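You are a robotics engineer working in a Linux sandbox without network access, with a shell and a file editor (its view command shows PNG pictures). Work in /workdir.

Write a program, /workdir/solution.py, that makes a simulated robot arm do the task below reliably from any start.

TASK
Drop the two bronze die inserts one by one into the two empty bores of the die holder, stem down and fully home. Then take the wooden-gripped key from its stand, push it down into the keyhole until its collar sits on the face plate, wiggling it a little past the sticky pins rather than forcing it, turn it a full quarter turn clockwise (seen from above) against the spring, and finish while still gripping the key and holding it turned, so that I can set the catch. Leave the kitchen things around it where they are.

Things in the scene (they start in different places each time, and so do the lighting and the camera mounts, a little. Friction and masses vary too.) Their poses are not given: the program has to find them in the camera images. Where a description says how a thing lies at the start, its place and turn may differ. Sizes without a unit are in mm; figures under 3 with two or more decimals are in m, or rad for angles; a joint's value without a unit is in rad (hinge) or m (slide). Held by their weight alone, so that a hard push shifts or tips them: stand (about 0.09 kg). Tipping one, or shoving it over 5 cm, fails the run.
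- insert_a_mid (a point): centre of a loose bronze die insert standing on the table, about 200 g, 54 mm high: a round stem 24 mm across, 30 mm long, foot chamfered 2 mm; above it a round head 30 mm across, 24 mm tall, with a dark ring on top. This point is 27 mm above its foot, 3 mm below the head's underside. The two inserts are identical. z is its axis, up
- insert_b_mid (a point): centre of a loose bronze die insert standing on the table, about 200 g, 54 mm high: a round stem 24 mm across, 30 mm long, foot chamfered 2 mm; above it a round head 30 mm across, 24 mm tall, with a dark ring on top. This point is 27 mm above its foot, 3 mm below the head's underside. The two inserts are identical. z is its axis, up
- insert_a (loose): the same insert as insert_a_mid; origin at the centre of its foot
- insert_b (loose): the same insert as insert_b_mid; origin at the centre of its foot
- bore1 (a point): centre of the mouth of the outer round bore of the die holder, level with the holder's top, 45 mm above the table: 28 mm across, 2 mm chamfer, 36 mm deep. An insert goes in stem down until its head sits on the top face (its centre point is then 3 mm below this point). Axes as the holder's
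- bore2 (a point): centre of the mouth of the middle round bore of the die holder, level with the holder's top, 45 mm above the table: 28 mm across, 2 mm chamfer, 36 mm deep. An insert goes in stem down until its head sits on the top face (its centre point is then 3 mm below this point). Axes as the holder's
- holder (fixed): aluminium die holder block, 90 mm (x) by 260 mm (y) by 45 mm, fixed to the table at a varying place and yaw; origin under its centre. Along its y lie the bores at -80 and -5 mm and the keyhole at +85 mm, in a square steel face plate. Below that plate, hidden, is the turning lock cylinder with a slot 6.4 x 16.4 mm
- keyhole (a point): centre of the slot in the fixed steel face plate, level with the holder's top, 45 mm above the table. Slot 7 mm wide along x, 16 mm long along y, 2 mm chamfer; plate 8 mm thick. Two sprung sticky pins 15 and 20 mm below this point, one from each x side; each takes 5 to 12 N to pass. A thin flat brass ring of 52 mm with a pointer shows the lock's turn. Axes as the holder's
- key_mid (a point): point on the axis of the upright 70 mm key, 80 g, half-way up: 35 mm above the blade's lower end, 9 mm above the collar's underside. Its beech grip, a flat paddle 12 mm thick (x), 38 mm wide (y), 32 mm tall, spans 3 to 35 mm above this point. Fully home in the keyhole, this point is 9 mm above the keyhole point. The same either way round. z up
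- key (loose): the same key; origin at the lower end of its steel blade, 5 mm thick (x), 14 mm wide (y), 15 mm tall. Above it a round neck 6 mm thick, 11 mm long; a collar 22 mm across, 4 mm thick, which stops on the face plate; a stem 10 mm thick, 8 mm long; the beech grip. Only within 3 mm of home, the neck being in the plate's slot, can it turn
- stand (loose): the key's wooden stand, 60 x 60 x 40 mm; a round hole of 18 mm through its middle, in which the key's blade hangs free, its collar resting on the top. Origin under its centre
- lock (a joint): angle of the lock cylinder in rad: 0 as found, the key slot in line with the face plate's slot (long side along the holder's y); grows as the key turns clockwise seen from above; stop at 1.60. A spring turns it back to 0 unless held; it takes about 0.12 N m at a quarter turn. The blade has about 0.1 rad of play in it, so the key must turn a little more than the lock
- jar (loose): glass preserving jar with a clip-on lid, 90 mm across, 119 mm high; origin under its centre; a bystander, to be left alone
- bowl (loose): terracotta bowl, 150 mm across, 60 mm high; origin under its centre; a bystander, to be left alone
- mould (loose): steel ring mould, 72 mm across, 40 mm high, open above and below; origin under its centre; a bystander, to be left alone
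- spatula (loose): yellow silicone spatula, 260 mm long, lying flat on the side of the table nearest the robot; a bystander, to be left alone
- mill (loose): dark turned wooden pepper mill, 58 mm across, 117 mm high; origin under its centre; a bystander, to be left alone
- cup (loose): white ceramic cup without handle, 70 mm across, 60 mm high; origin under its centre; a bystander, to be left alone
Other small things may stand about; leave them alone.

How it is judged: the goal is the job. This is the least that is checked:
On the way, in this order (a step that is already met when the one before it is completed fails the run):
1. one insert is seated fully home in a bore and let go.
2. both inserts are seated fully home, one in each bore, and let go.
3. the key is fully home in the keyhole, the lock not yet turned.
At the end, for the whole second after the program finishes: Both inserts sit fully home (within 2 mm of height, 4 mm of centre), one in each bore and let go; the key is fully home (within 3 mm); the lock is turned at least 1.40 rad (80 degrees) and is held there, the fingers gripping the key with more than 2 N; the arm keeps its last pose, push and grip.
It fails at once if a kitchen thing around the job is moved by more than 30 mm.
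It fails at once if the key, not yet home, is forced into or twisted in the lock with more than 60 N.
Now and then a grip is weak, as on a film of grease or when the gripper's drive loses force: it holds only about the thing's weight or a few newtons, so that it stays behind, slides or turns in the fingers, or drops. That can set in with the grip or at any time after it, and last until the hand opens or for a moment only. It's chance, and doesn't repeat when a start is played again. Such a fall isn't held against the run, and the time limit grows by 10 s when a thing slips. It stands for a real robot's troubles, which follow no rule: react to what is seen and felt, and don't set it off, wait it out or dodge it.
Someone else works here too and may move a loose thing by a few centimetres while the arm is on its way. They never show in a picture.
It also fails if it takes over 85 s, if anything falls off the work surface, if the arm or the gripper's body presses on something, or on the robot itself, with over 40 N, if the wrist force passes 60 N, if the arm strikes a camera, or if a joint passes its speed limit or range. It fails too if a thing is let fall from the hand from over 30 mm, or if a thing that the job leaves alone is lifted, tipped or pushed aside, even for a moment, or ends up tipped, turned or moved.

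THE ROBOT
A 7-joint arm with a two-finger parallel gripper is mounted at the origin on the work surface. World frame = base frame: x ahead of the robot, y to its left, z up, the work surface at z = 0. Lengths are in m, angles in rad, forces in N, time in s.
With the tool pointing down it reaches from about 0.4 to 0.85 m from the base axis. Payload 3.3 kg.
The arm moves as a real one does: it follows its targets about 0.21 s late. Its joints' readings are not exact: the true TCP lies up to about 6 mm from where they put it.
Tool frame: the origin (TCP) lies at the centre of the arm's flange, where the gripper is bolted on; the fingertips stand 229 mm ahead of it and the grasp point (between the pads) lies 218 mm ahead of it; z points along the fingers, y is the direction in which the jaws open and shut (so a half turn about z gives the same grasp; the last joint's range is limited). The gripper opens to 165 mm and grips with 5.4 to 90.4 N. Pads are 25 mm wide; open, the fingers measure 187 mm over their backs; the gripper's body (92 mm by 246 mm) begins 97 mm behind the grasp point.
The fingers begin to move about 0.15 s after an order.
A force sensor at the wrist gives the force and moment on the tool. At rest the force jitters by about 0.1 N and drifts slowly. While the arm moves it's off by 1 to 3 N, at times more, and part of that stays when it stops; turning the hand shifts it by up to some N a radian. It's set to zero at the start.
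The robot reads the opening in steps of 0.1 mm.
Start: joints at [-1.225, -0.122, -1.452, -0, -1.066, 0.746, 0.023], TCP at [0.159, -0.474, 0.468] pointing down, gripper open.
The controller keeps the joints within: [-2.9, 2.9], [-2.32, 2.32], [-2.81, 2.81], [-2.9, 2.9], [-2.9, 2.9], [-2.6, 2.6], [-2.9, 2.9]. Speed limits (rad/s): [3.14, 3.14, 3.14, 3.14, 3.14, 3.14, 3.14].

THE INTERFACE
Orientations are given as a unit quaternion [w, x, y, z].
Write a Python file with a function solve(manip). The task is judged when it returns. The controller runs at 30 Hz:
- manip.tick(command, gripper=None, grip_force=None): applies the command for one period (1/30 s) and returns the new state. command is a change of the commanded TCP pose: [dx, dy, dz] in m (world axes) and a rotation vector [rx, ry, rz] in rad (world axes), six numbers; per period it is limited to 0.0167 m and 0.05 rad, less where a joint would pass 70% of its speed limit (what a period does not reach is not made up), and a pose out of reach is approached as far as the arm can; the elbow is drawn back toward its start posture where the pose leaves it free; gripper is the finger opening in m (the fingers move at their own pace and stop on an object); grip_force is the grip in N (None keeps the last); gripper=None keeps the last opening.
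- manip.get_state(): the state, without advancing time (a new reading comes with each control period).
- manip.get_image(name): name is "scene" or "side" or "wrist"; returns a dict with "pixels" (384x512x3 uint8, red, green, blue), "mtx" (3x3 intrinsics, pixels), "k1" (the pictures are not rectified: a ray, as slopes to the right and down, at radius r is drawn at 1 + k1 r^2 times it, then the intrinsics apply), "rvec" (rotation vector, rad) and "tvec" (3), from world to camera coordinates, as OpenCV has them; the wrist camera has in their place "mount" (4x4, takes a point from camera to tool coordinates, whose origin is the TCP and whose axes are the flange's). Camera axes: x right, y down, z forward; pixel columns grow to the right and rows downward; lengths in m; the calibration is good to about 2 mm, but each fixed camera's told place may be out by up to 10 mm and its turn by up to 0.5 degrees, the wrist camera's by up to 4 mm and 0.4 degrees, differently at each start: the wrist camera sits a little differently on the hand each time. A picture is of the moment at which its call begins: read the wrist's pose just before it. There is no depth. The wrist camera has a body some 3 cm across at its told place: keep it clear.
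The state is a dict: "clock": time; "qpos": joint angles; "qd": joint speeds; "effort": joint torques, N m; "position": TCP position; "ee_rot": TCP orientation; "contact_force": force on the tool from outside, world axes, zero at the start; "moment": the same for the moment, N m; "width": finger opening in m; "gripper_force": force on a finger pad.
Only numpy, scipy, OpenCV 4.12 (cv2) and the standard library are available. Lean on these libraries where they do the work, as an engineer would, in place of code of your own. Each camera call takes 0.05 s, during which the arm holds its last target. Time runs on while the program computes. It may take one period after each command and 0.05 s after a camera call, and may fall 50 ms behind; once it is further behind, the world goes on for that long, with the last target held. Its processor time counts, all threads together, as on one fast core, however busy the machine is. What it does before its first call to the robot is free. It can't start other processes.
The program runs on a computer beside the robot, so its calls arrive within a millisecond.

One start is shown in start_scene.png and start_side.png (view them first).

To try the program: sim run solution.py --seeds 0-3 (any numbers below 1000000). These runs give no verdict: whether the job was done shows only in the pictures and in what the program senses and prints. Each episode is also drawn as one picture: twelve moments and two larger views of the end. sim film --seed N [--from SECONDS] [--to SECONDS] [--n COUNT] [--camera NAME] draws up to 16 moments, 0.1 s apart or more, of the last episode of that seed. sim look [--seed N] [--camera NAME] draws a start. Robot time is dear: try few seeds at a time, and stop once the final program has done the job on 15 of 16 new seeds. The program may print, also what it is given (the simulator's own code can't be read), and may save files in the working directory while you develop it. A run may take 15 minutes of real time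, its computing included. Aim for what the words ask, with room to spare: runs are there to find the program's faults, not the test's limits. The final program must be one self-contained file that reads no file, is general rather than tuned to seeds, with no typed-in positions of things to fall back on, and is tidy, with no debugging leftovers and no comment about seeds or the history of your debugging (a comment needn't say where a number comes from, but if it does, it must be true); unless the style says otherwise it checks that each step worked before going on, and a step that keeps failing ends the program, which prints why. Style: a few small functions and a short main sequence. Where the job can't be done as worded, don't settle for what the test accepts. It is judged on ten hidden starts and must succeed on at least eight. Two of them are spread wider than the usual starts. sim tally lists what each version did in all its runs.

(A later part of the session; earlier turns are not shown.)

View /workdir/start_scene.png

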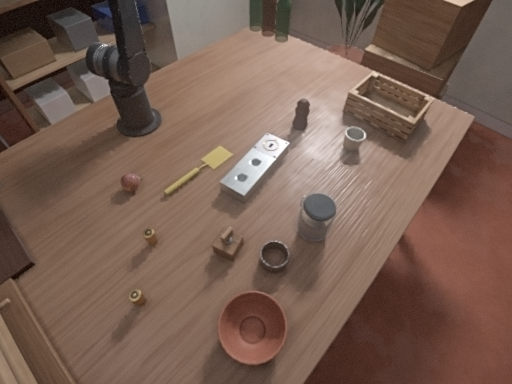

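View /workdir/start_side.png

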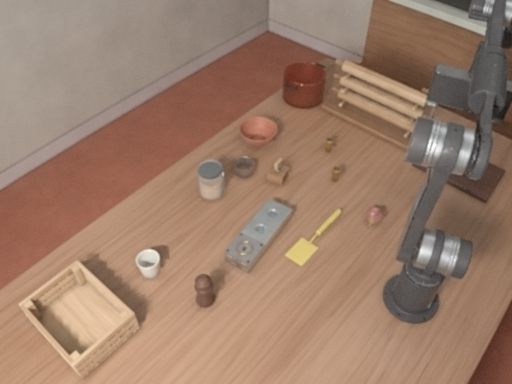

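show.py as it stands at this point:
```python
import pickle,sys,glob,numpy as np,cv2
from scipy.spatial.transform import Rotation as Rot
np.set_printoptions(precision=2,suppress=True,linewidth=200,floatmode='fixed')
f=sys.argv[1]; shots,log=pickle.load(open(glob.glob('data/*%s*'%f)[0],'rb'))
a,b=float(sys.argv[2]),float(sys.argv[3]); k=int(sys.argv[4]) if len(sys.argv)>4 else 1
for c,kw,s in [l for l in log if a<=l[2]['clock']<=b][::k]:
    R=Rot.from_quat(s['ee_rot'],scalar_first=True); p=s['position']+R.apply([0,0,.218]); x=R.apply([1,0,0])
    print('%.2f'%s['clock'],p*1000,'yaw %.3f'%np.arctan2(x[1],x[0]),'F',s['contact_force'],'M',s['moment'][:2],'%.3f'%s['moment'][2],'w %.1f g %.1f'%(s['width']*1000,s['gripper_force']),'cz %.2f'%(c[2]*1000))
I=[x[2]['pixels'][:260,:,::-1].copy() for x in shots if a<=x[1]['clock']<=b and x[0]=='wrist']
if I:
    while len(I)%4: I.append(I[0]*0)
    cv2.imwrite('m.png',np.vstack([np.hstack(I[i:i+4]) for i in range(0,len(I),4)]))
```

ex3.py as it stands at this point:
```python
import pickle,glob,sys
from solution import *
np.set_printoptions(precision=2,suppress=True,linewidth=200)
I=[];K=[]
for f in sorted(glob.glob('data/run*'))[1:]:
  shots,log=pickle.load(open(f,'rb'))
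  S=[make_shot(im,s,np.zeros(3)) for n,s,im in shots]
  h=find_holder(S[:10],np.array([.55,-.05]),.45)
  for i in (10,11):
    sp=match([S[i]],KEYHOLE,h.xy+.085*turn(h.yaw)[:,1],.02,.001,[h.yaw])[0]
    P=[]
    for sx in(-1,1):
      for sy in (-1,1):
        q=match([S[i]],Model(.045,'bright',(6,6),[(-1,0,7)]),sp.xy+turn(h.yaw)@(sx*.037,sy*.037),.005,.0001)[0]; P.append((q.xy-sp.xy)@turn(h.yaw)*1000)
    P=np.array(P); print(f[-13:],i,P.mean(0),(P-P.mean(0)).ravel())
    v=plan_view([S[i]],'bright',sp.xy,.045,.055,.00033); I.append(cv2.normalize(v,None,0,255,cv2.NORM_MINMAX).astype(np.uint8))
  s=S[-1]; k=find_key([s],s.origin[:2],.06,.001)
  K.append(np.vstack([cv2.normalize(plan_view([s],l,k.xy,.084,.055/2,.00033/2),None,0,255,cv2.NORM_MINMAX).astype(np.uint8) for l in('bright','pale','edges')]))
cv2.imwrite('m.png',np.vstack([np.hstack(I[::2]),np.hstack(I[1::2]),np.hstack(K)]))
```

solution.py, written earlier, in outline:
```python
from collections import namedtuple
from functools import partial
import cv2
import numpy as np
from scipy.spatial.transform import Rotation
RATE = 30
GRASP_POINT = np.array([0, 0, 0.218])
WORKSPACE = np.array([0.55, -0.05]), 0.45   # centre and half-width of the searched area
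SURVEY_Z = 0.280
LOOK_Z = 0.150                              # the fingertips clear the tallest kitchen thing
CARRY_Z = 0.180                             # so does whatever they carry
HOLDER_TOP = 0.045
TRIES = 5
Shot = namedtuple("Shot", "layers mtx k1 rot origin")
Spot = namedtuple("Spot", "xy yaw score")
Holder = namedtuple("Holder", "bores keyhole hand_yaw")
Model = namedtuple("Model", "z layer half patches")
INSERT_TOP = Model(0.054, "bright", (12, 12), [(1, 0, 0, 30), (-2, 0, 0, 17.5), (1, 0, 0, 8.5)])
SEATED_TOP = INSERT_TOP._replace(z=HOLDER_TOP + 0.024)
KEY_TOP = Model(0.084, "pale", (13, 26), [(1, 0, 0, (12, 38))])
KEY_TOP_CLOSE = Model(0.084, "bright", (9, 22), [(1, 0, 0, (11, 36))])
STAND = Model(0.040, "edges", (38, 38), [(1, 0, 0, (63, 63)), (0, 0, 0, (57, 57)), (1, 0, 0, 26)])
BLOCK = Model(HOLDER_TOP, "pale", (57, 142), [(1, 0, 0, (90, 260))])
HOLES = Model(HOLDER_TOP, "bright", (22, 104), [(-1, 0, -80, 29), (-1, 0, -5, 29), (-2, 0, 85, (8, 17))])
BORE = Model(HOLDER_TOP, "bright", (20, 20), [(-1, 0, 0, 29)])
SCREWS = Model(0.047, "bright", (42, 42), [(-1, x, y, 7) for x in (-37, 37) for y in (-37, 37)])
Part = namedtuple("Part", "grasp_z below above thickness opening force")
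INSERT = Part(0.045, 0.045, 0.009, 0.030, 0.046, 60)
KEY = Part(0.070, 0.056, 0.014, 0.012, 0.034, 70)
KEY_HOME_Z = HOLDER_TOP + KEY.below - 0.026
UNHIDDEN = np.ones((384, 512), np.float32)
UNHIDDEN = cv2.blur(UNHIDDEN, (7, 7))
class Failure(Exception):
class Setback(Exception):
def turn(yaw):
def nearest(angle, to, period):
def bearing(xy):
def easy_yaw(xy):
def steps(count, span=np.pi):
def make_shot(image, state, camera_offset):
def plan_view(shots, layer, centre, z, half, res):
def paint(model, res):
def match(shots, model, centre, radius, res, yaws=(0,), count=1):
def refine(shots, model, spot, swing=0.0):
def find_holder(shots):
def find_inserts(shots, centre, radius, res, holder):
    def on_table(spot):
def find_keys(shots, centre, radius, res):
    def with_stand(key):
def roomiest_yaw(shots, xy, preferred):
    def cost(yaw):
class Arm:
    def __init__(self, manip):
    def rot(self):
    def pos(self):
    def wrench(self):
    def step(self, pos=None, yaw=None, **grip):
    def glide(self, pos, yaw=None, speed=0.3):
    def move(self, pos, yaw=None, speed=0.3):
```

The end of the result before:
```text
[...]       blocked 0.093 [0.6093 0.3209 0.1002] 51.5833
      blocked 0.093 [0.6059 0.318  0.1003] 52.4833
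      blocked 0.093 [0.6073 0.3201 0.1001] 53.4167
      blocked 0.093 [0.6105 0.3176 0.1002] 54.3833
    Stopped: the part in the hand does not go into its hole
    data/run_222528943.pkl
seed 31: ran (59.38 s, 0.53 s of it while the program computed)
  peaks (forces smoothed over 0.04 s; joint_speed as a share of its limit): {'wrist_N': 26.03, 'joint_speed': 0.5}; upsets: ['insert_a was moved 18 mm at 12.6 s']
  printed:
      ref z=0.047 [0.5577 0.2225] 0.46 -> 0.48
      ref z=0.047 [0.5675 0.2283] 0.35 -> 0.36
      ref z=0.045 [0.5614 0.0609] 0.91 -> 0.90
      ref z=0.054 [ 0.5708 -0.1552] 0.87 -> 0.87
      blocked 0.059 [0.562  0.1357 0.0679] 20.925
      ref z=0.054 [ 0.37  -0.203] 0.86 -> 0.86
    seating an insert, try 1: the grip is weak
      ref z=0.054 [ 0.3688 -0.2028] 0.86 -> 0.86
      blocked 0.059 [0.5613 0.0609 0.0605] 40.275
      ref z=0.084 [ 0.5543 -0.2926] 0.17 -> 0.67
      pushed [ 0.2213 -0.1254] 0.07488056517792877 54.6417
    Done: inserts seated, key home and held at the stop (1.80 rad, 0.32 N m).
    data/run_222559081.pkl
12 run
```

```bash
cd /workdir; python3 show.py 222528943 42.0 44 3; python3 show.py 222528943 47.8 50.8 2; echo; python3 show.py 221969981 46 50.6 3;echo; python3 show.py 222559081 20.2 21.4 2; python3 show.py 221953911 34.8 35.8 2
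cat > ex3.py <<'E'
import pickle,glob,sys
from solution import *
K=[]
for f in ('222528943','221969981','221946018','221947618','222203910','222478583'):
  shots,log=pickle.load(open(glob.glob('data/*%s*'%f)[0],'rb'))
  n,st,im=shots[-1]; s=make_shot(im,st,np.zeros(3)); k=find_keys([s],s.origin[:2],.06,.001)[0]; k=refine([s],KEY_TOP_CLOSE,k,.15)
  v=cv2.cvtColor(cv2.normalize(plan_view([s],'bright',k.xy,.084,.033,.0001),None,0,255,cv2.NORM_MINMAX).astype(np.uint8),8)
  cv2.polylines(v,[cv2.boxPoints(((330,330),(120,380),np.degrees(k.yaw))).astype(int)],True,(0,0,255),1); K.append(v)
cv2.imwrite('m.png',np.vstack([np.hstack(K[:3]),np.hstack(K[3:])]))
E
python3 ex3.py
```

View /workdir/m.png

```text
42.02 [ 569.69 -247.09   82.80] yaw 2.115 F [ 0.26  0.75 -0.48] M [ 0.02 -0.00] -0.013 w 34.0 g 0.0 cz -1.67
42.12 [ 569.63 -247.13   77.74] yaw 2.115 F [-0.67  0.26 -0.31] M [0.01 0.00] -0.000 w 34.0 g 0.0 cz 0.00
42.22 [ 569.42 -247.06   73.64] yaw 2.115 F [-0.35  0.06 -0.18] M [0.01 0.01] -0.002 w 34.0 g 0.0 cz 0.00
42.32 [ 569.43 -247.09   71.57] yaw 2.115 F [ 0.04 -0.24 -0.44] M [0.01 0.01] -0.003 w 34.0 g 0.0 cz 0.00
42.42 [ 569.56 -247.16   70.75] yaw 2.115 F [-0.15  0.42 -0.28] M [0.00 0.00] -0.004 w 34.0 g 0.0 cz 0.00
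42.52 [ 569.62 -247.18   70.41] yaw 2.115 F [ 0.16  0.14 -0.21] M [ 0.01 -0.00] -0.012 w 34.0 g 0.0 cz 0.00
42.62 [ 569.63 -247.18   70.25] yaw 2.115 F [0.16 0.34 0.06] M [0.01 0.00] -0.011 w 21.5 g 0.0 cz 0.00
42.72 [ 568.52 -246.67   70.05] yaw 2.115 F [-0.73  0.51 -0.67] M [-0.00  0.01] 0.002 w 11.7 g 70.0 cz 0.00
42.82 [ 568.23 -246.48   69.85] yaw 2.115 F [-0.55  0.27 -0.57] M [ 0.01 -0.00] -0.005 w 11.7 g 70.0 cz 1.04
42.92 [ 569.13 -246.86   69.85] yaw 2.115 F [-0.48  0.20 -1.32] M [ 0.01 -0.00] 0.001 w 11.7 g 70.0 cz 2.80
43.02 [ 569.36 -246.94   70.63] yaw 2.115 F [ 0.39  0.25 -2.79] M [ 0.02 -0.04] -0.009 w 11.7 g 70.0 cz 4.12
43.12 [ 567.92 -246.35   76.95] yaw 2.115 F [-0.15  0.29 -2.18] M [0.02 0.00] 0.001 w 11.7 g 70.0 cz 5.00
43.22 [ 568.36 -246.60   88.67] yaw 2.115 F [ 0.28  0.52 -1.02] M [0.00 0.01] -0.015 w 11.7 g 70.0 cz 5.44
43.32 [ 569.73 -247.17  103.32] yaw 2.115 F [ 0.38 -0.40 -0.80] M [ 0.01 -0.00] -0.004 w 11.7 g 70.0 cz 5.44
43.42 [ 570.43 -247.46  119.25] yaw 2.115 F [-0.04  0.13  0.09] M [0.01 0.01] -0.002 w 11.7 g 70.0 cz 5.00
43.52 [ 570.36 -247.43  135.12] yaw 2.115 F [-0.55 -0.85 -0.50] M [ 0.02 -0.00] 0.001 w 11.7 g 70.0 cz 4.12
43.62 [ 570.34 -247.42  149.90] yaw 2.115 F [-0.44  0.07 -0.09] M [ 0.02 -0.00] -0.004 w 11.7 g 70.0 cz 2.80
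43.72 [ 570.25 -247.39  162.38] yaw 2.115 F [0.73 0.05 0.43] M [0.02 0.00] -0.005 w 11.7 g 70.0 cz 1.04
43.82 [ 570.13 -247.34  171.32] yaw 2.115 F [0.08 0.49 0.83] M [0.02 0.00] -0.006 w 11.7 g 70.0 cz 0.00
43.92 [ 569.78 -247.19  176.06] yaw 2.117 F [ 0.00 -0.15 -0.56] M [ 0.01 -0.01] -0.011 w 11.7 g 70.0 cz 0.00
47.82 [608.05 318.91 117.26] yaw -1.504 F [ 0.36 -0.87 -1.05] M [0.01 0.01] -0.039 w 11.7 g 70.0 cz -0.73
47.88 [608.02 318.91 115.78] yaw -1.504 F [ 0.98 -1.56 -0.74] M [ 0.01 -0.00] -0.043 w 11.7 g 70.0 cz -0.73
47.95 [608.01 318.91 114.31] yaw -1.504 F [ 1.02 -1.15 -1.00] M [0.02 0.01] -0.047 w 11.7 g 70.0 cz -0.73
48.02 [608.00 318.91 112.83] yaw -1.504 F [ 0.86 -0.50 -0.96] M [0.01 0.01] -0.034 w 11.7 g 70.0 cz -0.73
48.08 [608.00 318.91 111.37] yaw -1.504 F [ 0.80 -0.67 -0.95] M [0.01 0.01] -0.048 w 11.7 g 70.0 cz -0.73
48.15 [608.00 318.91 109.90] yaw -1.504 F [ 0.86 -1.02 -0.99] M [0.01 0.01] -0.035 w 11.7 g 70.0 cz -0.73
48.22 [608.00 318.91 108.44] yaw -1.504 F [ 0.21 -1.23 -0.95] M [0.01 0.01] -0.036 w 11.7 g 70.0 cz -0.73
48.28 [608.00 318.91 106.97] yaw -1.504 F [ 0.58 -0.89 -1.23] M [0.01 0.02] -0.044 w 11.7 g 70.0 cz -0.73
48.35 [608.00 318.91 105.51] yaw -1.504 F [ 0.49 -1.42 -1.23] M [0.01 0.02] -0.046 w 11.7 g 70.0 cz -0.73
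48.42 [608.00 318.91 104.05] yaw -1.504 F [ 0.45 -1.16 -1.10] M [0.02 0.00] -0.036 w 11.7 g 70.0 cz -0.73
48.48 [608.00 318.91 102.58] yaw -1.504 F [ 0.79 -0.61 -0.52] M [0.01 0.01] -0.034 w 11.7 g 70.0 cz -0.73
48.55 [608.00 318.90 101.11] yaw -1.504 F [ 0.66 -1.09 -0.62] M [0.01 0.01] -0.035 w 11.7 g 70.0 cz -0.73
48.62 [608.00 318.89 100.34] yaw -1.504 F [ 0.49 -1.25  4.32] M [0.04 0.03] -0.036 w 11.7 g 70.0 cz -0.73
48.68 [608.01 318.88 100.06] yaw -1.504 F [ 0.17 -1.15  8.54] M [-0.01  0.13] -0.034 w 11.7 g 70.0 cz -0.73
48.75 [608.10 318.89  99.72] yaw -1.504 F [-0.74 -1.85 12.95] M [-0.10  0.44] -0.024 w 11.7 g 70.0 cz 0.00
48.82 [608.16 318.91  99.47] yaw -1.504 F [-1.05 -1.76 13.60] M [-0.12  0.52] -0.025 w 11.7 g 70.0 cz 0.76
48.88 [608.16 318.92  99.43] yaw -1.504 F [-0.67 -1.54 11.85] M [-0.08  0.42] -0.030 w 11.7 g 70.0 cz 1.67
48.95 [608.14 318.93  99.51] yaw -1.504 F [-0.19 -1.09  7.56] M [0.01 0.20] -0.031 w 11.7 g 70.0 cz 0.00
49.02 [608.08 318.92  99.84] yaw -1.504 F [ 0.66 -0.88  3.00] M [0.06 0.04] -0.028 w 11.7 g 70.0 cz 0.00
49.08 [608.05 318.91 100.37] yaw -1.504 F [ 0.53 -0.80 -0.56] M [0.05 0.03] -0.043 w 11.7 g 70.0 cz -0.73
49.15 [608.11 318.93 100.97] yaw -1.503 F [ 0.65 -0.95 -0.36] M [0.00 0.02] -0.040 w 11.7 g 70.0 cz -0.73
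49.22 [608.51 319.15 101.32] yaw -1.503 F [ 0.39 -1.05 -0.50] M [0.01 0.01] -0.045 w 11.7 g 70.0 cz -0.73
49.28 [609.13 319.48 101.22] yaw -1.503 F [ 1.01 -0.74 -0.80] M [0.01 0.01] -0.039 w 11.7 g 70.0 cz -0.73
49.35 [609.57 319.62 100.71] yaw -1.503 F [ 0.73 -0.70  0.90] M [ 0.16 -0.11] -0.041 w 11.7 g 70.0 cz -0.73
49.42 [609.65 319.58 100.60] yaw -1.503 F [-0.03 -0.26  4.03] M [0.25 0.13] -0.046 w 11.7 g 70.0 cz -0.73
49.48 [609.70 319.54 100.49] yaw -1.503 F [-0.10  0.21  5.89] M [0.38 0.22] -0.037 w 11.7 g 70.0 cz -0.73
49.55 [609.73 319.51 100.40] yaw -1.503 F [-0.08  0.15  7.43] M [0.46 0.25] -0.044 w 11.7 g 70.0 cz -0.73
49.62 [609.82 319.54 100.30] yaw -1.503 F [-1.37 -0.54 10.05] M [0.27 0.67] -0.040 w 11.7 g 70.0 cz 0.00
49.68 [609.89 319.57 100.23] yaw -1.503 F [-2.20 -0.77 12.23] M [0.15 0.89] -0.033 w 11.7 g 70.0 cz 0.00
49.75 [609.92 319.59 100.15] yaw -1.503 F [-2.69 -0.83 11.39] M [0.10 1.06] -0.038 w 11.7 g 70.0 cz 7.18
49.82 [609.80 319.57 100.00] yaw -1.503 F [-3.37 -0.79 10.22] M [0.18 1.16] -0.047 w 11.7 g 70.0 cz 1.71
49.88 [609.71 319.55 100.03] yaw -1.503 F [-2.18 -0.23  7.23] M [0.32 0.82] -0.049 w 11.7 g 70.0 cz 0.78
49.95 [609.61 319.54 100.33] yaw -1.506 F [-0.23  0.64 -0.36] M [0.48 0.32] -0.070 w 11.7 g 70.0 cz 0.00
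50.02 [609.47 319.24 100.79] yaw -1.503 F [ 0.37 -1.07 -0.37] M [0.05 0.02] -0.046 w 11.7 g 70.0 cz 0.00
50.08 [609.53 319.12 100.95] yaw -1.503 F [ 0.77 -1.29 -2.16] M [-0.02 -0.00] -0.044 w 11.7 g 70.0 cz -0.73
50.15 [609.73 319.21 102.41] yaw -1.504 F [ 0.90 -1.51 -0.69] M [-0.00  0.01] -0.044 w 11.7 g 70.0 cz -0.73
50.22 [609.11 318.88 103.28] yaw -1.505 F [ 0.58 -1.23 -0.54] M [0.01 0.01] -0.047 w 11.7 g 70.0 cz -0.73
50.28 [607.95 318.27 102.97] yaw -1.505 F [ 0.61 -1.23 -0.67] M [0.00 0.01] -0.039 w 11.7 g 70.0 cz -0.73
50.35 [606.91 317.83 102.06] yaw -1.506 F [ 1.21 -0.71 -0.86] M [0.01 0.02] -0.041 w 11.7 g 70.0 cz -0.73
50.42 [606.17 317.65 100.90] yaw -1.506 F [ 0.77 -0.82 -0.90] M [0.00 0.02] -0.036 w 11.7 g 70.0 cz -0.73
50.48 [606.08 317.63 100.57] yaw -1.506 F [ 0.81 -1.39  5.04] M [-0.05  0.01] -0.034 w 11.7 g 70.0 cz -0.73
50.55 [606.06 317.58 100.43] yaw -1.506 F [ 0.98 -0.82  8.30] M [0.02 0.05] -0.031 w 11.7 g 70.0 cz -0.73
50.62 [606.08 317.60 100.29] yaw -1.506 F [-0.43 -1.42 12.07] M [-0.16  0.31] -0.041 w 11.7 g 70.0 cz -0.41
50.68 [606.10 317.59 100.20] yaw -1.506 F [-0.38 -1.59 12.26] M [-0.16  0.37] -0.042 w 11.7 g 70.0 cz 0.77
50.75 [606.08 317.60 100.31] yaw -1.506 F [-0.23 -1.57  7.98] M [-0.16  0.30] -0.034 w 11.7 g 70.0 cz 1.69

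46.00 [475.11 249.12 109.18] yaw -1.472 F [ 1.00  0.85 -1.14] M [ 0.01 -0.02] 0.045 w 11.7 g 69.9 cz -0.73
46.10 [475.11 249.11 106.99] yaw -1.472 F [ 1.03  0.55 -0.77] M [ 0.01 -0.02] 0.044 w 11.7 g 69.9 cz -0.73
46.20 [475.11 249.12 104.79] yaw -1.472 F [ 1.10  1.07 -0.35] M [ 0.01 -0.03] 0.047 w 11.7 g 69.9 cz -0.73
46.30 [475.11 249.11 102.60] yaw -1.472 F [ 0.91  0.86 -1.01] M [ 0.01 -0.03] 0.049 w 11.7 g 69.9 cz -0.73
46.40 [475.10 249.12 100.41] yaw -1.472 F [1.37 0.62 2.38] M [-0.01 -0.04] 0.040 w 11.7 g 69.9 cz -0.73
46.50 [475.13 249.07  99.88] yaw -1.472 F [ 0.37  0.35 10.20] M [0.00 0.15] 0.044 w 11.7 g 69.9 cz -0.73
46.60 [475.25 249.10  99.46] yaw -1.472 F [-0.57 -0.32 14.30] M [-0.08  0.45] 0.052 w 11.7 g 69.9 cz 0.76
46.70 [475.25 249.11  99.43] yaw -1.472 F [-0.27  0.19 12.03] M [-0.05  0.32] 0.046 w 11.7 g 69.9 cz 0.76
46.80 [475.18 249.10  99.81] yaw -1.472 F [0.67 0.84 3.81] M [0.11 0.02] 0.033 w 11.7 g 69.9 cz 0.00
46.90 [475.14 249.05 100.64] yaw -1.472 F [ 0.96  0.52 -0.49] M [-0.01 -0.01] 0.030 w 11.7 g 69.9 cz -0.73
47.00 [475.44 249.20 101.43] yaw -1.471 F [ 1.04  0.88 -0.22] M [ 0.01 -0.03] 0.039 w 11.7 g 69.9 cz -0.73
47.10 [476.47 249.54 101.11] yaw -1.471 F [ 0.80  0.84 -0.34] M [ 0.01 -0.04] 0.033 w 11.7 g 69.9 cz -0.73
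47.20 [476.23 249.11 100.44] yaw -1.471 F [0.99 0.98 2.30] M [0.13 0.09] 0.036 w 11.7 g 69.9 cz -0.73
47.30 [476.37 249.08 100.25] yaw -1.471 F [-0.91  1.02  7.14] M [0.17 0.58] 0.040 w 11.7 g 69.9 cz -0.73
47.40 [476.53 249.10 100.03] yaw -1.471 F [-2.73  0.58 13.53] M [0.00 1.13] 0.053 w 11.7 g 70.0 cz 0.00
47.50 [476.59 249.12  99.85] yaw -1.471 F [-3.67  0.09 16.67] M [-0.08  1.34] 0.051 w 11.7 g 70.0 cz 0.77
47.60 [476.59 249.13  99.91] yaw -1.471 F [-3.10  0.43 11.91] M [-0.02  1.20] 0.049 w 11.7 g 70.0 cz 0.77
47.70 [476.70 249.09 100.42] yaw -1.471 F [0.39 0.55 1.09] M [0.01 0.24] 0.043 w 11.7 g 69.9 cz 0.00
47.80 [477.50 249.37 101.19] yaw -1.472 F [ 0.70  0.58 -1.11] M [ 0.01 -0.02] 0.037 w 11.7 g 69.9 cz -0.73
47.90 [477.09 249.14 103.43] yaw -1.473 F [ 0.65  0.68 -0.05] M [ 0.00 -0.01] 0.034 w 11.7 g 69.9 cz -0.73
48.00 [475.80 248.72 103.48] yaw -1.474 F [ 1.14  0.72 -0.38] M [ 0.00 -0.04] 0.032 w 11.7 g 69.9 cz -0.73
48.10 [473.93 248.29 101.86] yaw -1.474 F [ 0.90  0.66 -0.52] M [ 0.00 -0.01] 0.033 w 11.7 g 69.9 cz -0.73
48.20 [472.93 248.17 100.25] yaw -1.473 F [1.32 0.29 5.26] M [-0.14 -0.10] 0.042 w 11.7 g 69.9 cz -0.73
48.30 [472.97 248.10  99.95] yaw -1.473 F [ 0.61  0.22 12.00] M [-0.10  0.16] 0.036 w 11.7 g 69.9 cz -0.73
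48.40 [473.43 247.92  98.57] yaw -1.474 F [ 1.39 -0.02 -3.33] M [-0.34 -0.20] 0.045 w 11.7 g 69.9 cz 1.68
48.50 [473.61 247.55  98.43] yaw -1.478 F [ 2.18 -1.32 -0.26] M [-0.47 -0.29] 0.038 w 11.7 g 69.9 cz 0.00
48.60 [473.39 247.59  99.49] yaw -1.476 F [ 2.94 -0.54 -2.85] M [-0.37 -0.69] 0.033 w 11.7 g 69.9 cz 0.00
48.70 [472.61 248.58 102.63] yaw -1.474 F [ 0.92  0.74 -0.06] M [ 0.01 -0.01] 0.039 w 11.7 g 69.9 cz -0.73
48.80 [473.22 250.50 103.85] yaw -1.471 F [ 0.98  0.83 -0.05] M [ 0.01 -0.02] 0.032 w 11.7 g 69.9 cz -0.73
48.90 [474.19 252.23 102.99] yaw -1.469 F [ 0.98  1.26 -0.18] M [0.10 0.02] 0.040 w 11.7 g 69.9 cz -0.73
49.00 [474.54 252.07 101.72] yaw -1.469 F [ 0.88  1.06 -0.53] M [ 0.01 -0.02] 0.044 w 11.7 g 69.9 cz -0.73
49.10 [475.74 252.56 100.71] yaw -1.470 F [ 1.30  0.47 -0.46] M [ 0.01 -0.02] 0.042 w 11.7 g 69.9 cz -0.73
49.20 [476.05 252.66 100.24] yaw -1.466 F [-1.19 -0.77 12.97] M [-0.30  0.61] 0.032 w 11.7 g 69.9 cz 7.22
49.30 [476.08 252.63 100.21] yaw -1.466 F [-1.50 -0.48 12.84] M [-0.17  0.70] 0.044 w 11.7 g 69.9 cz 1.69
49.40 [476.02 252.61 100.48] yaw -1.466 F [-0.08  0.92  1.32] M [0.15 0.19] 0.031 w 11.7 g 69.9 cz -0.00
49.50 [476.35 252.27 100.76] yaw -1.467 F [ 0.41  1.08 -1.44] M [ 0.04 -0.01] 0.038 w 11.7 g 69.9 cz -0.00
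49.60 [475.82 250.51 102.79] yaw -1.469 F [ 0.71  0.42 -0.83] M [-0.00 -0.03] 0.039 w 11.7 g 69.9 cz -0.73
49.70 [475.12 248.79 104.09] yaw -1.471 F [ 1.12  0.81 -0.11] M [ 0.00 -0.03] 0.037 w 11.7 g 69.9 cz -0.73
49.80 [474.54 247.46 102.98] yaw -1.472 F [ 0.82  0.68 -0.76] M [-0.00 -0.02] 0.047 w 11.7 g 69.9 cz -0.73
49.90 [474.09 246.49 100.94] yaw -1.473 F [ 0.58  0.63 -0.50] M [-0.00 -0.03] 0.035 w 11.7 g 69.9 cz -0.73
50.00 [473.94 245.91  98.94] yaw -1.474 F [ 0.98  0.81 -0.66] M [ 0.00 -0.03] 0.040 w 11.7 g 69.9 cz -0.73
50.10 [474.23 245.78  97.21] yaw -1.474 F [ 1.08  0.77 -0.82] M [ 0.01 -0.03] 0.046 w 11.7 g 69.9 cz 0.00
50.20 [474.41 245.82  95.87] yaw -1.474 F [ 1.04  0.67 -0.92] M [-0.00 -0.03] 0.038 w 11.7 g 69.9 cz 0.00
50.30 [474.46 246.04  94.95] yaw -1.474 F [ 0.96  0.68 -0.91] M [ 0.00 -0.02] 0.041 w 11.7 g 69.9 cz 0.00
50.40 [474.28 246.37  94.20] yaw -1.473 F [ 0.49  0.82 -0.85] M [ 0.01 -0.02] 0.042 w 11.7 g 69.9 cz 0.00
50.50 [474.07 246.67  93.68] yaw -1.473 F [ 0.94  0.63 -0.45] M [ 0.01 -0.03] 0.040 w 11.7 g 69.9 cz 0.00
50.60 [473.92 246.89  93.35] yaw -1.472 F [ 1.20  0.49 -0.66] M [ 0.01 -0.04] 0.040 w 11.7 g 69.9 cz 0.00

20.23 [561.93 135.74  83.03] yaw -1.578 F [-1.66 -1.30 -2.01] M [-0.01  0.02] 0.025 w 28.2 g 60.0 cz 0.00
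20.29 [561.97 135.75  82.59] yaw -1.578 F [-1.62 -0.98 -2.26] M [-0.01  0.01] 0.021 w 28.2 g 60.0 cz -1.17
20.36 [562.09 135.78  82.22] yaw -1.578 F [-1.44 -1.16 -1.86] M [-0.01  0.01] 0.018 w 28.2 g 60.0 cz -1.17
20.43 [562.22 135.82  81.38] yaw -1.578 F [-1.39 -0.77 -2.00] M [-0.01  0.01] 0.011 w 28.2 g 60.0 cz -1.17
20.49 [562.21 135.81  79.93] yaw -1.578 F [-1.49 -0.99 -1.64] M [-0.00  0.00] 0.020 w 28.2 g 60.0 cz -1.17
20.56 [562.13 135.79  78.07] yaw -1.578 F [-1.08 -1.25 -2.11] M [-0.02  0.01] 0.020 w 28.2 g 60.0 cz -1.17
20.62 [562.05 135.77  75.97] yaw -1.578 F [-1.62 -0.83 -2.08] M [-0.02  0.01] 0.015 w 28.2 g 60.0 cz -1.17
20.69 [562.02 135.76  73.77] yaw -1.578 F [-1.64 -1.23 -2.29] M [-0.01  0.01] 0.019 w 28.2 g 60.0 cz -1.17
20.76 [562.00 135.76  71.51] yaw -1.578 F [-1.71 -1.49 -2.07] M [-0.01  0.02] 0.017 w 28.2 g 60.0 cz -1.17
20.82 [562.00 135.75  69.23] yaw -1.578 F [-1.63 -1.30 -2.42] M [-0.01  0.01] 0.019 w 28.2 g 60.0 cz -1.17
20.89 [561.99 135.74  67.99] yaw -1.578 F [-1.62 -0.82  7.85] M [0.01 0.01] 0.021 w 28.2 g 60.0 cz -1.17
20.96 [562.03 135.76  67.85] yaw -1.578 F [-3.77 -1.24 14.35] M [-0.08  0.56] 0.023 w 28.2 g 60.0 cz -0.00
21.02 [562.03 135.76  67.85] yaw -1.578 F [-3.65 -1.09 13.98] M [-0.07  0.54] 0.016 w 28.2 g 60.0 cz -0.00
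21.09 [562.10 135.77  67.74] yaw -1.578 F [-1.73 -0.48  4.67] M [-0.01  0.06] 0.019 w 29.2 g 0.0 cz -0.00
21.16 [562.58 135.86  67.16] yaw -1.578 F [-1.32 -1.40  0.28] M [-0.03  0.01] 0.016 w 39.7 g 0.0 cz -0.00
21.23 [563.00 135.98  67.07] yaw -1.578 F [-1.65 -0.86 -0.59] M [-0.01  0.02] 0.021 w 44.5 g 0.0 cz -0.00
21.29 [563.14 136.02  67.07] yaw -1.578 F [-1.07 -0.98 -0.59] M [ 0.00 -0.01] 0.018 w 45.6 g 0.0 cz -0.00
21.36 [562.66 135.89  67.05] yaw -1.578 F [-1.33 -0.87 -0.40] M [-0.02  0.02] 0.018 w 45.9 g 0.0 cz -0.00
34.81 [587.96 189.16  81.38] yaw -1.809 F [-0.62 -0.28 -1.20] M [ 0.01 -0.02] 0.007 w 28.3 g 60.0 cz -1.17
34.88 [587.94 189.16  79.94] yaw -1.809 F [-1.42 -0.19 -1.47] M [ 0.01 -0.03] 0.011 w 28.3 g 60.0 cz -1.17
34.94 [587.86 189.13  78.07] yaw -1.809 F [-1.10 -0.56 -1.27] M [ 0.01 -0.02] 0.014 w 28.3 g 60.0 cz -1.17
35.01 [587.80 189.11  75.97] yaw -1.809 F [-1.01  0.18 -1.40] M [ 0.01 -0.03] 0.018 w 28.3 g 60.0 cz -1.17
35.08 [587.75 189.09  73.77] yaw -1.809 F [-0.94 -0.62 -1.56] M [ 0.01 -0.02] 0.013 w 28.3 g 60.0 cz -1.17
35.14 [587.74 189.09  71.50] yaw -1.809 F [-1.18 -0.83 -1.58] M [ 0.00 -0.02] 0.009 w 28.3 g 60.0 cz -1.17
35.21 [587.74 189.09  69.22] yaw -1.809 F [-0.98 -0.19 -1.57] M [ 0.01 -0.02] 0.009 w 28.3 g 60.0 cz -1.17
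35.27 [587.74 189.09  66.92] yaw -1.809 F [-0.44 -0.29 -1.34] M [ 0.01 -0.02] 0.006 w 28.3 g 60.0 cz -1.17
35.34 [587.72 189.04  65.79] yaw -1.809 F [-1.27  0.01  8.13] M [0.08 0.00] 0.006 w 28.3 g 60.0 cz 6.84
35.41 [587.75 189.04  65.76] yaw -1.809 F [-1.79 -0.15  9.08] M [0.02 0.23] 0.009 w 28.3 g 60.0 cz 0.00
35.48 [587.75 189.04  65.76] yaw -1.809 F [-1.86 -0.07  9.29] M [0.03 0.24] 0.008 w 28.3 g 60.0 cz 0.00
35.54 [587.90 189.02  65.19] yaw -1.809 F [-0.57  0.08 -0.86] M [ 0.03 -0.01] 0.007 w 34.0 g 0.0 cz 0.00
35.61 [588.08 189.02  65.24] yaw -1.809 F [-0.72 -0.37  0.51] M [ 0.01 -0.02] 0.013 w 43.0 g 0.0 cz 0.00
35.67 [588.26 189.08  65.25] yaw -1.809 F [-0.92 -0.33  0.67] M [ 0.01 -0.03] 0.016 w 45.3 g 0.0 cz 0.00
35.74 [588.38 189.13  65.16] yaw -1.809 F [-0.74 -0.14  0.16] M [ 0.01 -0.02] 0.017 w 45.8 g 0.0 cz 0.00
```

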